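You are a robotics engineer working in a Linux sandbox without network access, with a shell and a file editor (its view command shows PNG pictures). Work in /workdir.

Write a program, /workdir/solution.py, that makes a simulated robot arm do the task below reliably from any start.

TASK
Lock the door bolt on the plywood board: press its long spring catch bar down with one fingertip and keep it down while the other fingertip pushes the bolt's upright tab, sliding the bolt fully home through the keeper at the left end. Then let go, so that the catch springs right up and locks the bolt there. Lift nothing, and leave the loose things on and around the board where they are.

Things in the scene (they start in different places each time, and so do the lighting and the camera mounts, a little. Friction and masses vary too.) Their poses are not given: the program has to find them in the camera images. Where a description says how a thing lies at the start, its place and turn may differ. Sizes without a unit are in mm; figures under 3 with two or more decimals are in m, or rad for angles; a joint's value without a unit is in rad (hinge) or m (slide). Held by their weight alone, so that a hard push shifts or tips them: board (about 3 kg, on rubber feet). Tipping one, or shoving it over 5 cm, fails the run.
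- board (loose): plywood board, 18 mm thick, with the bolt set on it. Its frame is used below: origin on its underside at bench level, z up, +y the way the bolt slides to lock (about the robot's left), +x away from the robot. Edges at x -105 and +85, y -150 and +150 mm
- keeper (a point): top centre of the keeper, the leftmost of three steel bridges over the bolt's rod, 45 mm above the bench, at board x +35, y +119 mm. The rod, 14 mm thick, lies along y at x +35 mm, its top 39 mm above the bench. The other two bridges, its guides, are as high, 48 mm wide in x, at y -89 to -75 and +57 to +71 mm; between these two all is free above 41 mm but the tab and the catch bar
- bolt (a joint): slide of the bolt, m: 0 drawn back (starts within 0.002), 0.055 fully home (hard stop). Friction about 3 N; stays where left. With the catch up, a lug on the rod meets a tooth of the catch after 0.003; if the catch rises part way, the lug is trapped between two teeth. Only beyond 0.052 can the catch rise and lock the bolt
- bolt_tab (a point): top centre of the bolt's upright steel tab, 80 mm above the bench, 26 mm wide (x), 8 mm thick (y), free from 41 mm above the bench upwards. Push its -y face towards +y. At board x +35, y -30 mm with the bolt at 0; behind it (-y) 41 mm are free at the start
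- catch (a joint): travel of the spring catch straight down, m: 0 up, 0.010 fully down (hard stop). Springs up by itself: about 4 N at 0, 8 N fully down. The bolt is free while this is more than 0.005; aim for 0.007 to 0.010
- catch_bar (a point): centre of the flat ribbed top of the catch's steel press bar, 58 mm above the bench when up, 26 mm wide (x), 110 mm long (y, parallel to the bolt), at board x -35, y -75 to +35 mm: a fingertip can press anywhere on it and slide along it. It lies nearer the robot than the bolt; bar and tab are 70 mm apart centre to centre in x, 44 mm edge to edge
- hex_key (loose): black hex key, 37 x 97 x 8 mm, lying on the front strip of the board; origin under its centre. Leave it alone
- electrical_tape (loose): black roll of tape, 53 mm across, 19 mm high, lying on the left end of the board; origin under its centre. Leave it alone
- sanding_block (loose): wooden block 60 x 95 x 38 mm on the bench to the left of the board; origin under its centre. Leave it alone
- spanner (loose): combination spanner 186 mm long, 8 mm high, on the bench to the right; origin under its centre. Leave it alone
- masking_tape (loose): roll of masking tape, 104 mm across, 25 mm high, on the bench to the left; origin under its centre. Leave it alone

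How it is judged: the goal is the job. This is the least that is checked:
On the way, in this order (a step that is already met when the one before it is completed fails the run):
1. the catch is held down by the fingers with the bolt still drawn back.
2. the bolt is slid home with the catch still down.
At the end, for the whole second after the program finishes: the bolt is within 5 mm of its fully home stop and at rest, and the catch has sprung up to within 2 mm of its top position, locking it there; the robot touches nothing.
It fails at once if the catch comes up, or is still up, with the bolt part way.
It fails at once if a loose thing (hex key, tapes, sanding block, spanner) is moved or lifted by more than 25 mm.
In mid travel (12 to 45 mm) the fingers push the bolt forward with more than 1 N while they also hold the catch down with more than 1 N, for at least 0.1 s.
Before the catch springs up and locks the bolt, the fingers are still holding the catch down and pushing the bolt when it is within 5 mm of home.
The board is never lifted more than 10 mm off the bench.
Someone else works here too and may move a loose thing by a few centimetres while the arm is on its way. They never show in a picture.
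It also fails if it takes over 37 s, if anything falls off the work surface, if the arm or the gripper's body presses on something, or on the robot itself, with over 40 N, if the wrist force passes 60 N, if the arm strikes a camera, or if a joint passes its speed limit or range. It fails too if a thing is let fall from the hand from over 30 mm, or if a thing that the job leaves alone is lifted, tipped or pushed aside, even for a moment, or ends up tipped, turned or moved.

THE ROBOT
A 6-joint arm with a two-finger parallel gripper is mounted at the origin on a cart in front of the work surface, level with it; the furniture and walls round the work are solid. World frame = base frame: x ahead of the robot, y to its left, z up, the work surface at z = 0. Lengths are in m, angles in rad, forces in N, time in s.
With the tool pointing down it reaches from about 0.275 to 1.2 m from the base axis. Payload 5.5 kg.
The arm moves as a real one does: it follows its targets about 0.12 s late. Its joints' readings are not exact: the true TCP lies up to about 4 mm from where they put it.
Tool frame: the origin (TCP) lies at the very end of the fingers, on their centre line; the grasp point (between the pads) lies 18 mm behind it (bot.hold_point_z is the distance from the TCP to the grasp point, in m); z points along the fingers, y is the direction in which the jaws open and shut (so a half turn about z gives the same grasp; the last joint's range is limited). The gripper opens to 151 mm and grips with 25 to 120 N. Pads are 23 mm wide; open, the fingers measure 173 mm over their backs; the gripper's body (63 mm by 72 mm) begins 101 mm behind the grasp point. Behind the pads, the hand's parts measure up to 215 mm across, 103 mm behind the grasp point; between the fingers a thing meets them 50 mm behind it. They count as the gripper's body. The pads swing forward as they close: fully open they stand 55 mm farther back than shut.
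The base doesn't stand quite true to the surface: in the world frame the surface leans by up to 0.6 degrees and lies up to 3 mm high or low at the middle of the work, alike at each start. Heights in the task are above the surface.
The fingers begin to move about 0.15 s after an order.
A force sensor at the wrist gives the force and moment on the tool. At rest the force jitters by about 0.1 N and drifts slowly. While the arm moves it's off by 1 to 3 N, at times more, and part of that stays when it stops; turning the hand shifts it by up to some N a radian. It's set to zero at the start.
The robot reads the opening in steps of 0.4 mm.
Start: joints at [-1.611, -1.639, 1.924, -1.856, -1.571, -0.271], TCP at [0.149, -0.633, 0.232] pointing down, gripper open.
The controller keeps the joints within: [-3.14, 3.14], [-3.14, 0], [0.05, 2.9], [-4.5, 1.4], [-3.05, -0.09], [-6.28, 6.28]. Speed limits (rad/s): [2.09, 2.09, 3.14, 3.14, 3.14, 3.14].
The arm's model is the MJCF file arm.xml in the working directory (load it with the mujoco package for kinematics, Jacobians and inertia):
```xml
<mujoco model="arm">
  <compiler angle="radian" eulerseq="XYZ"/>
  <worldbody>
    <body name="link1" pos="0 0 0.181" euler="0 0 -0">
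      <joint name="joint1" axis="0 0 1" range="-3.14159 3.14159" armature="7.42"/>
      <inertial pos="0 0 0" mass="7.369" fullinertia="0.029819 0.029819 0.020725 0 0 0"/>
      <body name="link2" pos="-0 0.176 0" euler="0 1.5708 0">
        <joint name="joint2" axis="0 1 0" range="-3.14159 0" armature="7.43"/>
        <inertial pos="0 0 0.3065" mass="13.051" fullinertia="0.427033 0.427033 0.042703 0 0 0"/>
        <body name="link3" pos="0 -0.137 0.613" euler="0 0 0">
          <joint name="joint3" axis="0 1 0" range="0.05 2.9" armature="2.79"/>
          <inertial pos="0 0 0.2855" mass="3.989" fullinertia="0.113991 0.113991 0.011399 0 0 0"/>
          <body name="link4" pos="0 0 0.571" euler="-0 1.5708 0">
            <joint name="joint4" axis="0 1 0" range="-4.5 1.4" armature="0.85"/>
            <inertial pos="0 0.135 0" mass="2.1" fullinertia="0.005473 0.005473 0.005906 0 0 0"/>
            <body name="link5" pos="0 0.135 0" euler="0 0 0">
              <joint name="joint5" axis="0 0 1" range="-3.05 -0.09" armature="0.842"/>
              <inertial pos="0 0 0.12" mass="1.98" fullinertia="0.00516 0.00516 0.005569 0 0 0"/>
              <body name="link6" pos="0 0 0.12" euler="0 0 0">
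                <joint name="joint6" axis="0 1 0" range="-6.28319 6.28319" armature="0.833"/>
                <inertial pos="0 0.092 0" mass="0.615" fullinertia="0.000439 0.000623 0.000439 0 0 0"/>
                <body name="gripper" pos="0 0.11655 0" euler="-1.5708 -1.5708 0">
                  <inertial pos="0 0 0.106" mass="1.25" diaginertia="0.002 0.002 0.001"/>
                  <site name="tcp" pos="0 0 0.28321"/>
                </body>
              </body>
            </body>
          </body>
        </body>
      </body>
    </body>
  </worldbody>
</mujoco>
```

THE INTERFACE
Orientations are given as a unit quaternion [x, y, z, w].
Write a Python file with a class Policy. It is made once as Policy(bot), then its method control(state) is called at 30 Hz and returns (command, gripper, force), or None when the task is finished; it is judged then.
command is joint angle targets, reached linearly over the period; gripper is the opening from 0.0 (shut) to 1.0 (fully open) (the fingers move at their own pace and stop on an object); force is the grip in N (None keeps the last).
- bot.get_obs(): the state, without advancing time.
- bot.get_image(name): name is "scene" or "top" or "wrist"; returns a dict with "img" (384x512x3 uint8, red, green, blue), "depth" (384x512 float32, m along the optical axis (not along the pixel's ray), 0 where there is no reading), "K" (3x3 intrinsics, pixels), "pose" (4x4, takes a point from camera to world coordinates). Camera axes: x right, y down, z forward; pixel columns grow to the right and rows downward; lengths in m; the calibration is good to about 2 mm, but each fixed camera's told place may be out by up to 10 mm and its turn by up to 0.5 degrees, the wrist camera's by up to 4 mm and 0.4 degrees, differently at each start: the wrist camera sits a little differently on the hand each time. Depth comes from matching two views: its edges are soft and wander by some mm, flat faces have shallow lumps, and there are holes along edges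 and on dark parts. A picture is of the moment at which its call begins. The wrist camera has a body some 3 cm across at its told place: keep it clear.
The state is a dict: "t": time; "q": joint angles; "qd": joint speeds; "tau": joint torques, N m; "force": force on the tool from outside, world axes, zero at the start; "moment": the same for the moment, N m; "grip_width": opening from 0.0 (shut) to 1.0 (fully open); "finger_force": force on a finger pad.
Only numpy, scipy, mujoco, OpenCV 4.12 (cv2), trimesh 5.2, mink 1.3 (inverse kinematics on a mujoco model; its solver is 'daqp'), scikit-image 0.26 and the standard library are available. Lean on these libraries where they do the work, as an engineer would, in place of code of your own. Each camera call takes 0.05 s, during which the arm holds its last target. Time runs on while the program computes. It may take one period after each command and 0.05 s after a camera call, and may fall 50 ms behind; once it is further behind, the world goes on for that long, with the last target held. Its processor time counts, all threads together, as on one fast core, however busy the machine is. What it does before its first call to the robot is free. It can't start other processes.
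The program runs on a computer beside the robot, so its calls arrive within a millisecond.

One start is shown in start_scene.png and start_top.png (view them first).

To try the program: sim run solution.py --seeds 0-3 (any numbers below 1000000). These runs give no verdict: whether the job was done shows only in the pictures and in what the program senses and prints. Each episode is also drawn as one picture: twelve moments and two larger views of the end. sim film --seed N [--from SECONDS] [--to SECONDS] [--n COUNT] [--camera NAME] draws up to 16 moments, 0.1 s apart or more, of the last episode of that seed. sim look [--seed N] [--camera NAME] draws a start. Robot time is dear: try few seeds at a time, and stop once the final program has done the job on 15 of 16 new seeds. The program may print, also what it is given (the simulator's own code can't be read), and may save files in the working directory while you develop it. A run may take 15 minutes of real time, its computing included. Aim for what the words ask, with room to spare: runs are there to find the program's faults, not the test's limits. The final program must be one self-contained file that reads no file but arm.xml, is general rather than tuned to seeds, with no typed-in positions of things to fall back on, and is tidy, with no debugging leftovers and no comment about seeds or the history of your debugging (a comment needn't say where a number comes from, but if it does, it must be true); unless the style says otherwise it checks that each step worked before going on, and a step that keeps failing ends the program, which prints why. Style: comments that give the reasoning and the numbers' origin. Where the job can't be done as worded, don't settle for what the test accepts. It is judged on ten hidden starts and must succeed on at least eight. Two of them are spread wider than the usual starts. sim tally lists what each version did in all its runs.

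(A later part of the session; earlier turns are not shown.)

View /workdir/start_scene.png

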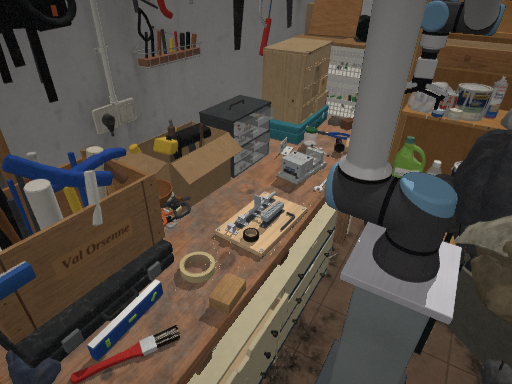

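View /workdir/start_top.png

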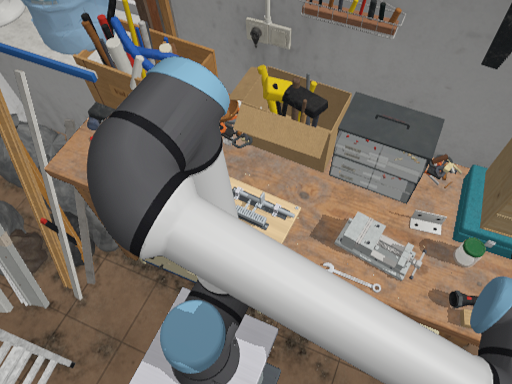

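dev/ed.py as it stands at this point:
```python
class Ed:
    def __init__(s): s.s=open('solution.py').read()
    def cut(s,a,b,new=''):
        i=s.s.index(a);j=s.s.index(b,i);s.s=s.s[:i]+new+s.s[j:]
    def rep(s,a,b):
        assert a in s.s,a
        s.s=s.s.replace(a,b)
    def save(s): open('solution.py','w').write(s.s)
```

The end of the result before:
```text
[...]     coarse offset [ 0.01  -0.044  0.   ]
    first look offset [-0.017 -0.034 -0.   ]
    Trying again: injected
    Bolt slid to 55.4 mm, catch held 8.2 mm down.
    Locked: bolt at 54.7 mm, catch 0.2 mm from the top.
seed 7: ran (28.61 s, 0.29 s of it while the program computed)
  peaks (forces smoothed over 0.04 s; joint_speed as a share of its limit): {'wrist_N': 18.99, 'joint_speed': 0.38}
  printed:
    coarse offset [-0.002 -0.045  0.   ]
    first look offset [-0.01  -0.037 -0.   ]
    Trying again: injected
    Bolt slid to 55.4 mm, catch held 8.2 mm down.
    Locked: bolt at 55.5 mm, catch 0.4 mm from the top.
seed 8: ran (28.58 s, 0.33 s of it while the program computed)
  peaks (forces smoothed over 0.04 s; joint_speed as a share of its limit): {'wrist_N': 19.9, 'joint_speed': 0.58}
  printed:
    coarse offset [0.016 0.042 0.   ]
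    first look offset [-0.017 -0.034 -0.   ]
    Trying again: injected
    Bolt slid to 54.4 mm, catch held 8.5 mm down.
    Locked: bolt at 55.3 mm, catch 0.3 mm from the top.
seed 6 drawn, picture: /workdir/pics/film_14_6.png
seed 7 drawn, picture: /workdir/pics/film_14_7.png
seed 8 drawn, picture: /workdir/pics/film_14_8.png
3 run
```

```bash
cd /workdir; cat solution.py; sim run solution.py --seeds 100-107
```

```text
"""Lock the door bolt: one fingertip holds the catch down while the other slides the bolt home.

The bar and the tab lie 70 mm apart across the board. With the hand pointing down and its
fingertips that far apart, the near one lands on the bar and the far one just behind the tab,
so one straight stroke along the board does both jobs.

The fixed cameras find the board roughly and the wrist camera finds it finely. The wrist camera
also reads the catch and the bolt, each against another part of the board in the same picture,
which cancels the errors in the camera's mount and the joints' readings. The wrist force guards
every move near the board and tells when the bolt meets its stop.

Units are m, rad, N and s. Board coordinates are those of the task description.
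"""
from dataclasses import dataclass

import cv2
import mink
import mujoco
import numpy as np

DT = 1 / 30

# The board, from the task description.
BOARD_X, BOARD_Y, BOARD_TOP = (-0.105, 0.085), (-0.150, 0.150), 0.018
BAR_X, BAR_Y, BAR_TOP, BAR_WIDTH = -0.035, (-0.075, 0.035), 0.058, 0.026
ROD_X, ROD_TOP = 0.035, 0.039
GUIDE_Y, GUIDE_TOP = 0.064, 0.045  # middle of the left guide
TAB_Y, TAB_TOP, TAB_THICKNESS = -0.030, 0.080, 0.008
BOLT_HOME = 0.055

# The board, as the depth pictures show it.
BAR_HEIGHTS = (BAR_TOP - 0.015, BAR_TOP + 0.005)  # its 10 mm of travel and 5 mm either way
SOFT_EDGE = 0.002  # the bar's flat top seems to end this much early, measured against the bridges

# The hand, from the task description.
MAX_OPENING = 0.151
PAD_HALF_WIDTH = 0.0115
FINGER_THICKNESS = (0.173 - MAX_OPENING) / 2
OPENING = ROD_X - BAR_X - FINGER_THICKNESS  # one fingertip mid bar, the other mid tab
GRIP_FORCE = 60.0                           # nothing is gripped; mid range
# The pads swing on an arc that takes them 55 mm back when fully open. The same arc gives how
# far the fingertips stand behind the TCP at OPENING (about 6 mm).
_ARC = ((MAX_OPENING / 2) ** 2 + 0.055 ** 2) / (2 * 0.055)
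TIP_SETBACK = _ARC - np.sqrt(_ARC ** 2 - (OPENING / 2) ** 2)

# Places of the point midway between the fingertips, in board coordinates.
SURVEY_TIP = np.array([0.0, -0.040, 0.210])  # the whole bar is in view, with 50 mm to spare
HOVER_Z = TAB_TOP + 0.020                    # above everything on the board
TAB_GAP = 0.011       # pad to tab on the way down; the camera's mount may be out by 4 mm + 0.4 deg
CATCH_AIM = 0.0085    # middle of the 7 to 10 mm asked for
CATCH_TOLERANCE = 0.0007

# Forces, as changes from a reading taken at rest.
PRESS_LIMIT = 15.0    # the spring gives 8 N at most, so more is a hard stop or an obstacle
HELD_FORCE = 2.5      # the spring gives 4 N or more whenever the catch is held
SLIDE_LIMIT = 20.0    # about twice the measured sliding force (3 N bolt + 7 N drag of the pad)
STOP_RISE = 3.0       # above the sliding force; small, as the board was seen to slip at about 17 N

ATTEMPTS = 3


class StepFailed(Exception):
    """A step did not work; the message says why."""


# ---------------------------------------------------------------------------- perception

@dataclass
class Board:
    """Pose of the board: world position of its origin and its turn about the vertical."""
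    origin: np.ndarray
    yaw: float

    @property
    def rotation(self):
        c, s = np.cos(self.yaw), np.sin(self.yaw)
        return np.array([[c, -s, 0.0], [s, c, 0.0], [0.0, 0.0, 1.0]])

    def to_world(self, points):
        return np.asarray(points) @ self.rotation.T + self.origin

    def to_local(self, points):
        return (points - self.origin) @ self.rotation


def within(values, low, high):
    return (values > low) & (values < high)


def point_cloud(image):
    """World point of every pixel, NaN where there is no depth."""
    depth = np.where(image["depth"] > 0, image["depth"], np.nan)
    K, pose = image["K"], image["pose"]
    v, u = np.indices(depth.shape)
    rays = np.dstack([(u - K[0, 2]) / K[0, 0], (v - K[1, 2]) / K[1, 1], np.ones(depth.shape)])
    return (rays * depth[..., None]) @ pose[:3, :3].T + pose[:3, 3]


def level_plane(points, low, high):
    """Fit z = a x + b y + c to the fullest near-level surface between two heights."""
    points = points[within(points[:, 2], low, high)][::4]
    if len(points) < 200:
        raise StepFailed("no level surface in view where one was expected")
    counts, edges = np.histogram(points[:, 2], bins=np.arange(low, high, 0.003))
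    plane = np.array([0.0, 0.0, edges[counts.argmax()] + 0.0015])
    design = np.c_[points[:, :2], np.ones(len(points))]
    for band in (0.006, 0.004, 0.003):
        near = np.abs(points[:, 2] - design @ plane) < band
        plane = np.linalg.lstsq(design[near], points[near, 2], rcond=None)[0]
    return plane


def height_above(plane, points):
    return points[..., 2] - points[..., :2] @ plane[:2] - plane[2]


def find_board(images):
    """Rough pose of the board, by matching its relief to the fixed cameras' depth.

    Heights are sorted into four layers (bench, plywood, rod, bar) and the board's own layers
    are correlated with them at every place and turn. Hidden cells count for nothing.
    """
    cell = 0.005
    corner, shape = np.array([0.1, -0.9]), (200, 360)  # what the arm can reach ahead of it
    layer_edges = [-0.010, 0.009, 0.029, 0.046, 0.070]
    total, count = np.zeros(shape), np.zeros(shape)
    for image in images:
        points = point_cloud(image).reshape(-1, 3)
        index = (points[:, :2] - corner) / cell
        keep = within(index, 0, shape).all(axis=1) & within(points[:, 2], -0.05, 0.12)
        points, index = points[keep], tuple(index[keep].astype(int).T)
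        # Heights above the bench as this camera sees it: its told place may be 10 mm out.
        np.add.at(total, index, height_above(level_plane(points, -0.025, 0.025), points))
        np.add.at(count, index, 1)
    layer = np.digitize(total / np.maximum(count, 1), layer_edges) - 1
    seen = [np.where(count > 0, np.where(layer == k, 1, -0.5), 0).astype(np.float32)
            for k in range(4)]

    half = 42  # cells: the board's half diagonal and a rim of bench
    grid = np.dstack([*(np.indices((2 * half + 1,) * 2) - half) * cell, np.zeros((2 * half + 1,) * 2)])
    best_score, best = -np.inf, None
    for yaw in np.radians(np.arange(-80, 81, 4)):  # +y is "about the robot's left"
        x, y, _ = np.moveaxis(Board(np.zeros(3), yaw).to_local(grid), -1, 0)
        plywood = within(x, *BOARD_X) & within(y, *BOARD_Y)
        rim = (within(x, BOARD_X[0] - 0.025, BOARD_X[1] + 0.025)
               & within(y, BOARD_Y[0] - 0.025, BOARD_Y[1] + 0.025))
        rod = (np.abs(x - ROD_X) < 0.008) & within(y, -0.089, 0.125)
        bar = (np.abs(x - BAR_X) < BAR_WIDTH / 2) & within(y, *BAR_Y)
        parts = [(rim & ~plywood, 1.0), (plywood & ~rod & ~bar, 2.0), (rod, 0.5), (bar, 1.0)]
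        score = sum(cv2.matchTemplate(s, np.float32(mask * weight / mask.sum()), cv2.TM_CCORR)
                    for s, (mask, weight) in zip(seen, parts)) / sum(w for _, w in parts)
        if score.max() > best_score:
            place = corner + (np.array(np.unravel_index(score.argmax(), score.shape)) + half + 0.5) * cell
            best_score, best = score.max(), Board(np.append(place, 0.0), yaw)
    if best_score < 0.25:  # a perfect match scores 1 and bare bench less than 0
        raise StepFailed("the fixed cameras do not show the board")
    return best


class WristView:
    """One wrist picture, with heights measured from the plywood's top."""

    def __init__(self, image, board):
        self.points = point_cloud(image)
        x, y, _ = np.moveaxis(board.to_local(self.points), -1, 0)
        on_board = within(x, *BOARD_X) & within(y, *BOARD_Y)
        # The band holds the plywood but not the bench, given the camera's and the bench's errors.
        top = board.origin[2] + BOARD_TOP
        self.plane = level_plane(self.points[on_board], top - 0.011, top + 0.014)
        self.height = height_above(self.plane, self.points) + BOARD_TOP
        # The fingertips reach up to the picture's middle row; what they half hide would skew a fit.
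        self.clear = np.indices(self.height.shape)[0] < image["K"][1, 2] - 10

    def locate(self, guess):
        """Pose of the board from the bar and the rod; the bar's +y end must be in view."""
        bar = self._bar_top(guess)
        axis = np.linalg.eigh(np.cov(bar[:, :2].T))[1][:, 1]
        axis *= np.sign(axis @ guess.rotation[:2, 1])
        board = self._anchored(bar, np.arctan2(-axis[0], axis[1]))
        for _ in range(2):
            # The rod is parallel to the bar and longer, so the two together give a better turn.
            local = board.to_local(self.points)
            rod = local[self.clear & (np.abs(local[..., 0] - ROD_X) < 0.012)
                        & within(local[..., 1], -0.075, 0.057)  # between the guides
                        & within(self.height, ROD_TOP - 0.004, ROD_TOP + 0.002)]
            if len(rod) < 200:
                raise StepFailed("the bolt's rod is not beside the bar")
            both = np.vstack([part - part.mean(axis=0) for part in (rod, board.to_local(bar))])
            slope = both[:, 0] @ both[:, 1] / (both[:, 1] @ both[:, 1])
            board = self._anchored(bar, board.yaw - np.arctan(slope))
        return board

    def _bar_top(self, guess):
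        """Points on the bar's top: a flat strip of its width, at its height up or down."""
        mask = (self.clear & within(self.height, *BAR_HEIGHTS)).astype(np.uint8)
        mask = cv2.morphologyEx(mask, cv2.MORPH_OPEN, np.ones((3, 3), np.uint8))
        _, labels, stats, _ = cv2.connectedComponentsWithStats(mask)
        strips = []
        for label in np.flatnonzero(stats[1:, cv2.CC_STAT_AREA] > 500) + 1:
            points, heights = self.points[labels == label], self.height[labels == label]
            top = points[np.abs(heights - np.median(heights)) < 0.0025]
            width, length = sorted(cv2.minAreaRect(np.float32(top[:, :2]))[1])
            if abs(width - BAR_WIDTH) < 0.008 and 0.045 < length < 0.120:  # part may be out of view
                strips.append(top)
        if not strips:
            raise StepFailed("the wrist camera does not show the catch bar")
        expected = guess.to_world([BAR_X, np.mean(BAR_Y), BAR_TOP])
        return min(strips, key=lambda top: np.linalg.norm(top.mean(axis=0) - expected))

    def _anchored(self, bar, yaw):
        """The pose with this turn that fits the bar's centre line and its +y end."""
        turned = Board(np.zeros(3), yaw)
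        local = turned.to_local(bar)
        origin = turned.to_world([np.median(local[:, 0]) - BAR_X,
                                  np.percentile(local[:, 1], 99.5) + SOFT_EDGE - BAR_Y[1], 0.0])
        origin[2] = origin[:2] @ self.plane[:2] + self.plane[2] - BOARD_TOP
        return Board(origin, yaw)

    def slope(self, board):
        """Rise of the plywood per unit of board y."""
        return self.plane[:2] @ board.rotation[:2, 1]

    def catch(self, board):
        """Travel of the catch: the bar's top against the plywood."""
        x, y, _ = np.moveaxis(board.to_local(self.points), -1, 0)
        bar = (np.abs(x - BAR_X) < 0.008) & within(y, *BAR_Y) & within(self.height, *BAR_HEIGHTS)
        if bar.sum() < 50:
            raise StepFailed("the wrist camera does not show the catch bar")
        return BAR_TOP - np.median(self.height[bar])

    def tab(self, board):
        """Board y of the middle of the tab, from its +y face."""
        x, y, _ = np.moveaxis(board.to_local(self.points), -1, 0)
        face = ((np.abs(x - ROD_X) < 0.007) & within(y, TAB_Y - 0.015, TAB_Y + BOLT_HOME + 0.020)
                & within(self.height, 0.055, TAB_TOP - 0.008))
        if face.sum() < 15:
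            raise StepFailed("the wrist camera does not show the tab")
        # The camera looks back at the face, so the stray points of soft edges all lie behind it.
        return np.percentile(y[face], 75) - TAB_THICKNESS / 2

    def bolt(self, board):
        """Travel of the bolt: the tab against the left guide, true even if the board has crept."""
        x, y, _ = np.moveaxis(board.to_local(self.points), -1, 0)
        guide = ((np.abs(x - ROD_X) < 0.007) & (np.abs(y - GUIDE_Y) < 0.020)
                 & within(self.height, (ROD_TOP + GUIDE_TOP) / 2, GUIDE_TOP + 0.004))
        if guide.sum() < 50:
            raise StepFailed("the wrist camera does not show the left guide")
        return (self.tab(board) - TAB_Y) - (np.median(y[guide]) - GUIDE_Y)


# ---------------------------------------------------------------------------- kinematics

class Kinematics:
    def __init__(self):
        self.config = mink.Configuration(mujoco.MjModel.from_xml_path("arm.xml"))
        self.task = mink.FrameTask("tcp", "site", position_cost=1.0, orientation_cost=1.0)

    def joints(self, tip, yaw, q):
        """Joints near q that put the fingertips at tip, pointing down, camera towards board +y."""
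        c, s = np.cos(yaw), np.sin(yaw)
        rotation = mink.SO3.from_matrix(np.array([[-s, c, 0.0], [c, s, 0.0], [0.0, 0.0, -1.0]]))
        self.task.set_target(mink.SE3.from_rotation_and_translation(rotation, tip - [0, 0, TIP_SETBACK]))
        self.config.update(q)
        for _ in range(50):
            if np.linalg.norm(self.task.compute_error(self.config)) < 1e-5:
                return self.config.q.copy()
            step = mink.solve_ik(self.config, [self.task], 1.0, "daqp", damping=1e-4)
            # Short steps keep the solution on the arm's present branch.
            self.config.integrate_inplace(step, min(1.0, 0.3 / np.abs(step).max()))
        raise StepFailed("the board is out of reach")


def smooth_steps(duration):
    """Shares of the way, one a period, on a minimum-jerk curve (peak speed 1.875 x the mean)."""
    u = np.linspace(0, 1, int(np.ceil(duration / DT)) + 1)[1:]
    return u ** 3 * (10 - 15 * u + 6 * u ** 2)


# ---------------------------------------------------------------------------- the job

class Policy:
    """Each step is a generator that yields once a control period, having set self.q."""

    def __init__(self, bot):
        self.kinematics = Kinematics()
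        self.bot = bot
        self.state = bot.get_obs()
        self.q = np.array(self.state["q"])  # commanded joints
        self.tip, self.yaw = None, None     # commanded fingertips (world) and turn of the hand
        self.board = None
        self.zero_force = np.zeros(3)
        self.job = self.run()

    def control(self, state):
        self.state = state
        try:
            next(self.job)
        except StopIteration:
            return None
        except StepFailed as reason:
            print(f"Stopped: {reason}")
            return None
        return self.q, OPENING / MAX_OPENING, GRIP_FORCE

    def run(self):
        for attempt in range(1, ATTEMPTS + 1):
            # Until the bolt has moved, it is harmless to back off and begin again.
            try:
                yield from self.survey()
                yield from self.line_up()
                yield from self.press_catch()
                break
            except StepFailed as reason:
                if self.tip is not None:
                    x, y, _ = self.local_tip()
                    yield from self.move([x, y, SURVEY_TIP[2]], 0.15)
                yield from self.settle()
                if attempt == ATTEMPTS:
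                    raise
                print(f"Trying again: {reason}")
        yield from self.slide_bolt()
        yield from self.let_go()

    # ---- steps

    def survey(self):
        """Find the board with the fixed cameras and swing the hand above it."""
        self.board = find_board([self.bot.get_image(name) for name in ("scene", "top")])
        tip = self.board.to_world(SURVEY_TIP)
        # Swinging in joint space keeps the hand at about its starting height, above the clutter.
        # With the hand down, its turn is joint 1 - joint 6 - 90 deg; seeding so avoids a wound wrist.
        start, seed = self.q, self.q.copy()
        seed[0] = np.arctan2(tip[1], tip[0])
        seed[5] = seed[0] - np.pi / 2 - self.board.yaw
        goal = self.kinematics.joints(tip, self.board.yaw, seed)
        for share in smooth_steps(max(1.0, np.abs(goal - start).max() / 0.65)):  # 1.2 rad/s at most
            self.q = start + share * (goal - start)
            yield
        self.tip, self.yaw = tip, self.board.yaw
        yield from self.settle()

    def line_up(self):
        """Hover behind the tab until a fresh look agrees, as someone may have moved the board."""
        for _ in range(4):
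            view = self.look()
            self.board = view.locate(self.board)
            hover = np.array([0.0, self.touch_y(view.tab(self.board) - TAB_Y) - TAB_GAP, HOVER_Z])
            if np.linalg.norm(self.local_tip() - hover) < 0.002 and abs(self.yaw - self.board.yaw) < 0.02:
                return
            yield from self.move(hover, speed=0.10)
            yield from self.settle()
        raise StepFailed("the board does not stay in one place")

    def press_catch(self):
        """Lower the hand until the camera sees the catch at CATCH_AIM and the wrist feels it."""
        def blocked(force):
            return np.linalg.norm(force) > PRESS_LIMIT

        self.zero_force = np.array(self.state["force"])
        _, y, _ = self.local_tip()
        # Heights are known to about 5 mm: briskly to 6 mm above the bar, then gently to 3 mm
        # below its top, which is still short of the catch's hard stop.
        if not (yield from self.move([0.0, y, BAR_TOP + 0.006], 0.03, blocked)):
            raise StepFailed("the fingers met something above the bar")
        depth = 0.009
        for _ in range(5):
            yield from self.move(self.local_tip() - [0, 0, depth], 0.010, blocked)
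            yield from self.settle()
            view = self.look()
            seen = view.locate(self.board)
            if np.linalg.norm((seen.origin - self.board.origin)[:2]) > 0.004:
                raise StepFailed("the board moved while the hand came down")
            catch = view.catch(seen)
            if abs(catch - CATCH_AIM) < CATCH_TOLERANCE and self.force()[2] > HELD_FORCE:
                return
            depth = CATCH_AIM - catch
            if depth > 0 and blocked(self.force()):
                raise StepFailed("the catch is blocked")
            if self.local_tip()[2] - depth < ROD_TOP + 0.002:
                raise StepFailed("the finger has missed the bar")
        raise StepFailed("the catch does not follow the finger")

    def slide_bolt(self):
        """Push the tab on to the stop, the other fingertip sliding along the bar to hold it down.

        If this fails the hand stays put: letting the catch up would trap the bolt part way.
        """
        # The brisk part follows the lean of the board and ends 8 mm early, which is more than
        # the error in where the tab is.
        stroke = self.touch_y(BOLT_HOME - 0.008) - self.local_tip()[1]
        goal = self.local_tip() + [0, stroke, stroke * self.look().slope(self.board)]
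        if not (yield from self.move(goal, 0.020, lambda force: -force[1] > SLIDE_LIMIT)):
            raise StepFailed("the bolt jams")
        yield from self.settle()
        view = self.look()
        catch, bolt = view.catch(self.board), view.bolt(self.board)
        for _ in range(ATTEMPTS):
            # Creep, so that little force builds up in the 0.12 s the arm takes to stop. Aiming
            # 1.5 mm past home covers the reading's error, and is the most the board can be shoved.
            limit = STOP_RISE - self.force()[1]
            goal = self.local_tip() + [0, BOLT_HOME - bolt + 0.0015, catch - CATCH_AIM]
            yield from self.move(goal, 0.004, lambda force: -force[1] > limit)
            yield from self.settle()
            view = self.look()
            catch, bolt = view.catch(self.board), view.bolt(self.board)
            if bolt > BOLT_HOME - 0.0015:  # the catch can lock within 3 mm of home
                print(f"Bolt slid to {bolt * 1000:.1f} mm, catch held {catch * 1000:.1f} mm down.")
                return
        raise StepFailed(f"the bolt stays at {bolt * 1000:.1f} mm")

    def let_go(self):
        """Ease off the tab so that the pad does not drag on it, rise, and check the lock."""
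        x, y, z = self.local_tip() - [0, 0.004, 0]
        yield from self.move([x, y, z], 0.015)
        yield from self.move([x, y, BAR_TOP + 0.006], 0.025)
        yield from self.move([x, y, HOVER_Z], 0.08)
        yield from self.settle()
        view = self.look()
        catch, bolt = view.catch(self.board), view.bolt(self.board)
        reading = f"bolt at {bolt * 1000:.1f} mm, catch {catch * 1000:.1f} mm from the top"
        if catch > 0.002 or bolt < BOLT_HOME - 0.003:
            raise StepFailed(f"not locked: {reading}")
        print(f"Locked: {reading}.")

    # ---- helpers

    @staticmethod
    def touch_y(bolt):
        """Board y of the fingertips when the pad's edge touches the tab."""
        return TAB_Y + bolt - TAB_THICKNESS / 2 - PAD_HALF_WIDTH

    def local_tip(self):
        return self.board.to_local(self.tip)

    def force(self):
        """Force on the hand since the last zeroing, in board axes."""
        return (self.state["force"] - self.zero_force) @ self.board.rotation

    def look(self):
        return WristView(self.bot.get_image("wrist"), self.board)

    def settle(self):
        """Wait out the arm's lag, 0.12 s, three times over."""
        for _ in range(round(0.36 / DT)):
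            yield

    def move(self, goal, speed, stop_if=None):
        """Go straight to a goal in board coordinates, turning square to the board.

        speed is the mean speed. Returns False if stop_if(force) ended the move early.
        """
        start, start_yaw = self.tip, self.yaw
        way, turn = self.board.to_world(goal) - start, self.board.yaw - start_yaw
        for share in smooth_steps(max(0.3, np.linalg.norm(way) / speed, abs(turn) / 0.5)):
            if stop_if is not None and stop_if(self.force()):
                return False
            self.tip, self.yaw = start + share * way, start_yaw + share * turn
            self.q = self.kinematics.joints(self.tip, self.yaw, self.q)
            yield
        return True
seed 100: ran (17.13 s, 0.17 s of it while the program computed)
  peaks (forces smoothed over 0.04 s; joint_speed as a share of its limit): {'wrist_N': 23.88, 'joint_speed': 0.58}
  printed:
    Bolt slid to 54.8 mm, catch held 8.5 mm down.
    Locked: bolt at 54.8 mm, catch 0.2 mm from the top.
seed 101: ran (18.24 s, 0.16 s of it while the program computed)
  peaks (forces smoothed over 0.04 s; joint_speed as a share of its limit): {'wrist_N': 19.51, 'joint_speed': 0.55}
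  printed:
    Bolt slid to 55.2 mm, catch held 8.1 mm down.
    Locked: bolt at 56.3 mm, catch 0.4 mm from the top.
seed 102: ran (16.31 s, 0.14 s of it while the program computed)
  peaks (forces smoothed over 0.04 s; joint_speed as a share of its limit): {'wrist_N': 20.88, 'joint_speed': 0.51}
  printed:
    Bolt slid to 54.9 mm, catch held 8.2 mm down.
    Locked: bolt at 55.2 mm, catch 0.1 mm from the top.
seed 103: ran (17.96 s, 0.16 s of it while the program computed)
  peaks (forces smoothed over 0.04 s; joint_speed as a share of its limit): {'wrist_N': 20.05, 'joint_speed': 0.39}
  printed:
    Bolt slid to 54.5 mm, catch held 8.1 mm down.
    Locked: bolt at 55.8 mm, catch 0.1 mm from the top.
seed 104: ran (18.37 s, 0.12 s of it while the program computed)
  peaks (forces smoothed over 0.04 s; joint_speed as a share of its limit): {'wrist_N': 19.28, 'joint_speed': 0.58}
  printed:
    Bolt slid to 55.0 mm, catch held 8.1 mm down.
    Locked: bolt at 55.0 mm, catch 0.3 mm from the top.
seed 105: ran (16.43 s, 0.17 s of it while the program computed)
  peaks (forces smoothed over 0.04 s; joint_speed as a share of its limit): {'wrist_N': 21.78, 'joint_speed': 0.58}
  printed:
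    Bolt slid to 54.9 mm, catch held 8.3 mm down.
    Locked: bolt at 54.9 mm, catch -0.1 mm from the top.
seed 106: ran (17.28 s, 0.18 s of it while the program computed)
  peaks (forces smoothed over 0.04 s; joint_speed as a share of its limit): {'wrist_N': 18.2, 'joint_speed': 0.44}
  printed:
    Bolt slid to 54.2 mm, catch held 8.0 mm down.
    Locked: bolt at 54.6 mm, catch 0.0 mm from the top.
seed 107: ran (16.81 s, 0.17 s of it while the program computed)
  peaks (forces smoothed over 0.04 s; joint_speed as a share of its limit): {'wrist_N': 21.2, 'joint_speed': 0.48}
  printed:
    Bolt slid to 54.7 mm, catch held 7.9 mm down.
    Locked: bolt at 56.1 mm, catch 0.1 mm from the top.
seed 100 drawn, picture: /workdir/pics/film_22_100.png
seed 101 drawn, picture: /workdir/pics/film_22_101.png
seed 102 drawn, picture: /workdir/pics/film_22_102.png
seed 103 drawn, picture: /workdir/pics/film_22_103.png
seed 104 drawn, picture: /workdir/pics/film_22_104.png
seed 105 drawn, picture: /workdir/pics/film_22_105.png
seed 106 drawn, picture: /workdir/pics/film_22_106.png
seed 107 drawn, picture: /workdir/pics/film_22_107.png
8 run
```

```bash
cd /workdir; cp solution.py dev/before.py; PYTHONPATH=dev python - <<'E'
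from ed import Ed
e=Ed()
e.rep("every move near the board and tells","the press and the stroke and tells")
e.rep("covers the reading's error, and is the most the board can be shoved.","covers the reading's error, yet shoves the board little if it slips.")
e.save()
E
diff dev/before.py solution.py; sim run solution.py --seeds 108-115; sim tally
```

```text
10c10
< every move near the board and tells when the bolt meets its stop.
---
> the press and the stroke and tells when the bolt meets its stop.
399c399
<             # 1.5 mm past home covers the reading's error, and is the most the board can be shoved.
---
>             # 1.5 mm past home covers the reading's error, yet shoves the board little if it slips.
seed 108: ran (17.76 s, 0.16 s of it while the program computed)
  peaks (forces smoothed over 0.04 s; joint_speed as a share of its limit): {'wrist_N': 19.19, 'joint_speed': 0.43}
  printed:
    Bolt slid to 55.2 mm, catch held 8.1 mm down.
    Locked: bolt at 55.0 mm, catch 0.1 mm from the top.
seed 109: ran (17.03 s, 0.17 s of it while the program computed)
  peaks (forces smoothed over 0.04 s; joint_speed as a share of its limit): {'wrist_N': 17.89, 'joint_speed': 0.47}
  printed:
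    Bolt slid to 54.3 mm, catch held 8.2 mm down.
    Locked: bolt at 55.0 mm, catch -0.0 mm from the top.
seed 110: ran (18.23 s, 0.18 s of it while the program computed)
  peaks (forces smoothed over 0.04 s; joint_speed as a share of its limit): {'wrist_N': 20.91, 'joint_speed': 0.49}
  printed:
    Bolt slid to 55.2 mm, catch held 8.0 mm down.
    Locked: bolt at 54.5 mm, catch 0.4 mm from the top.
seed 111: ran (17.43 s, 0.17 s of it while the program computed)
  peaks (forces smoothed over 0.04 s; joint_speed as a share of its limit): {'wrist_N': 22.07, 'joint_speed': 0.46}
  printed:
    Bolt slid to 54.7 mm, catch held 8.0 mm down.
    Locked: bolt at 55.1 mm, catch 0.1 mm from the top.
seed 112: ran (16.87 s, 0.13 s of it while the program computed)
  peaks (forces smoothed over 0.04 s; joint_speed as a share of its limit): {'wrist_N': 19.74, 'joint_speed': 0.57}
  printed:
    Bolt slid to 54.2 mm, catch held 8.1 mm down.
    Locked: bolt at 55.4 mm, catch 0.2 mm from the top.
seed 113: ran (17.11 s, 0.17 s of it while the program computed)
  peaks (forces smoothed over 0.04 s; joint_speed as a share of its limit): {'wrist_N': 17.35, 'joint_speed': 0.38}
  printed:
    Bolt slid to 55.2 mm, catch held 8.0 mm down.
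    Locked: bolt at 55.2 mm, catch 0.0 mm from the top.
seed 114: ran (17.15 s, 0.15 s of it while the program computed)
  peaks (forces smoothed over 0.04 s; joint_speed as a share of its limit): {'wrist_N': 20.22, 'joint_speed': 0.43}
  printed:
    Bolt slid to 55.7 mm, catch held 8.0 mm down.
    Locked: bolt at 55.8 mm, catch 0.1 mm from the top.
seed 115: ran (16.82 s, 0.16 s of it while the program computed)
  peaks (forces smoothed over 0.04 s; joint_speed as a share of its limit): {'wrist_N': 15.99, 'joint_speed': 0.38}
  printed:
    Bolt slid to 54.4 mm, catch held 8.0 mm down.
    Locked: bolt at 54.0 mm, catch 0.0 mm from the top.
seed 108 drawn, picture: /workdir/pics/film_30_108.png
seed 109 drawn, picture: /workdir/pics/film_30_109.png
seed 110 drawn, picture: /workdir/pics/film_30_110.png
seed 111 drawn, picture: /workdir/pics/film_30_111.png
seed 112 drawn, picture: /workdir/pics/film_30_112.png
seed 113 drawn, picture: /workdir/pics/film_30_113.png
seed 114 drawn, picture: /workdir/pics/film_30_114.png
seed 115 drawn, picture: /workdir/pics/film_30_115.png
8 run
version 1, dev/probe0.py: 1 runs, on seeds 0; peak wrist force 0 N, highest fall 0 mm, largest shift of a thing to be left alone 0 mm
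version 2, dev/probe1.py: 1 runs, on seeds 0; peak wrist force 1 N, highest fall 0 mm, largest shift of a thing to be left alone 0 mm
version 3, dev/dbg.py: 1 runs, on seeds 0; peak wrist force 29 N, highest fall 0 mm, largest shift of a thing to be left alone 16 mm
version 4, dev/dbg.py: 2 runs, on seeds 0-1; peak wrist force 2 N, highest fall 0 mm, largest shift of a thing to be left alone 0 mm
version 5, dev/dbg.py: 2 runs, on seeds 0-1; peak wrist force 17 N, highest fall 0 mm, largest shift of a thing to be left alone 0 mm
version 6, dev/dbg.py: 4 runs, on seeds 2-5; peak wrist force 24 N, highest fall 0 mm, largest shift of a thing to be left alone 0 mm
version 7, dev/inj.py: 3 runs, on seeds 6-8; peak wrist force 20 N, highest fall 0 mm, largest shift of a thing to be left alone 0 mm
version 8, solution.py: 8 runs, on seeds 100-107; peak wrist force 24 N, highest fall 0 mm, largest shift of a thing to be left alone 0 mm
version 9, solution.py as it stands: 8 runs, on seeds 108-115; peak wrist force 22 N, highest fall 0 mm, largest shift of a thing to be left alone 1 mm
```

```bash
cd /workdir; python - <<'E'
import cv2,glob,numpy as np
fs=sorted(glob.glob('pics/film_22_*')+glob.glob('pics/film_30_*'))
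t=[cv2.imread(f)[675:1025,120:480] for f in fs]
cv2.imwrite('pics/ends.png',np.vstack([np.hstack(t[i:i+4]) for i in range(0,16,4)]))
E
sim film --seed 115 --from 5 --to 16.5 --n 12 --camera wrist
```

View /workdir/pics/ends.png

```text
picture: /workdir/pics/part_0_115.png
```

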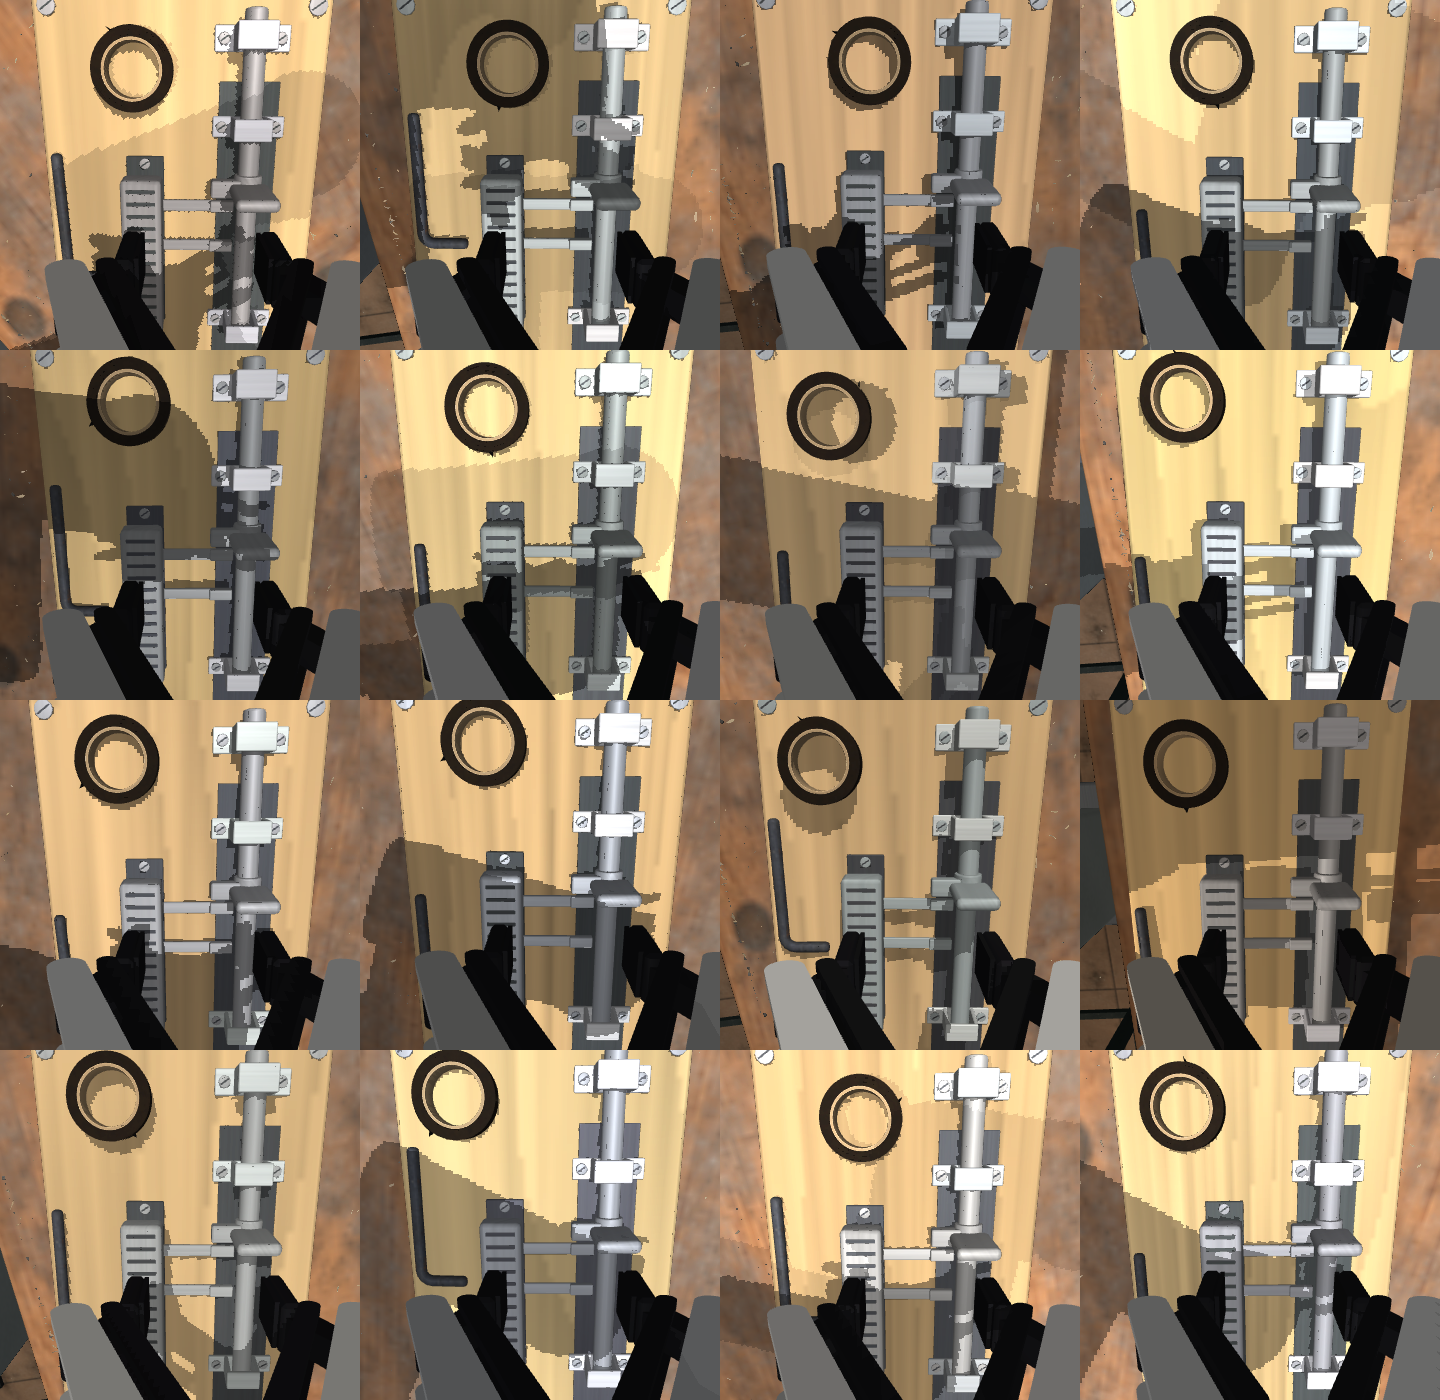

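View /workdir/pics/part_0_115.png

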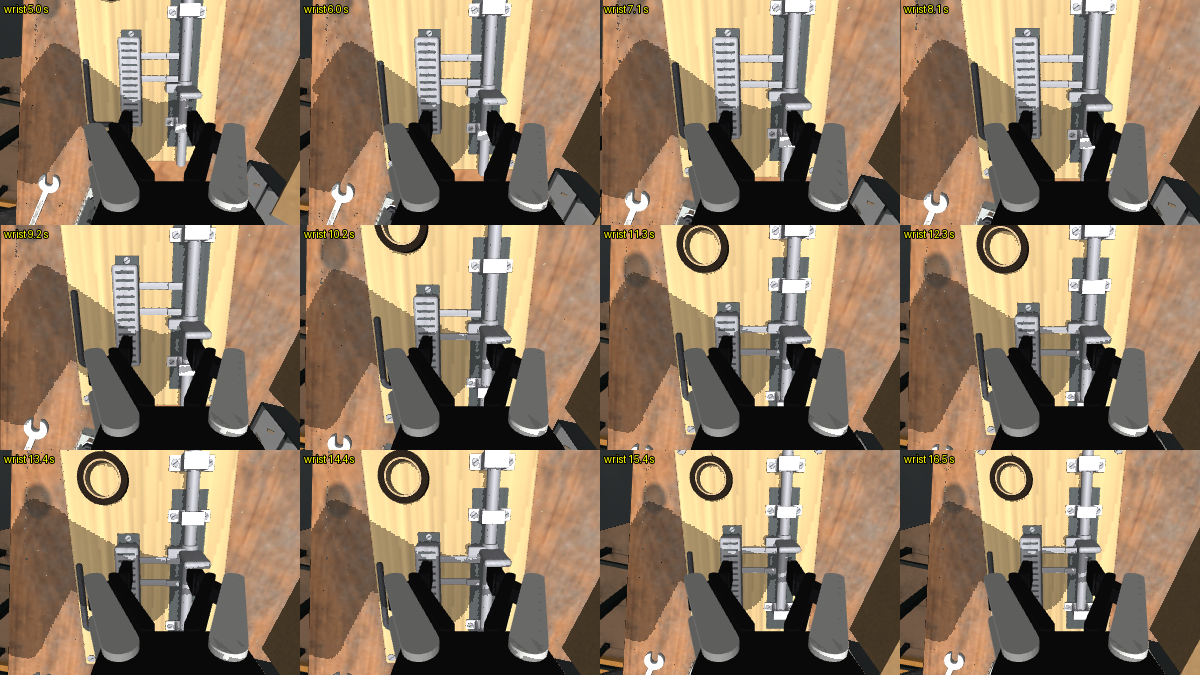

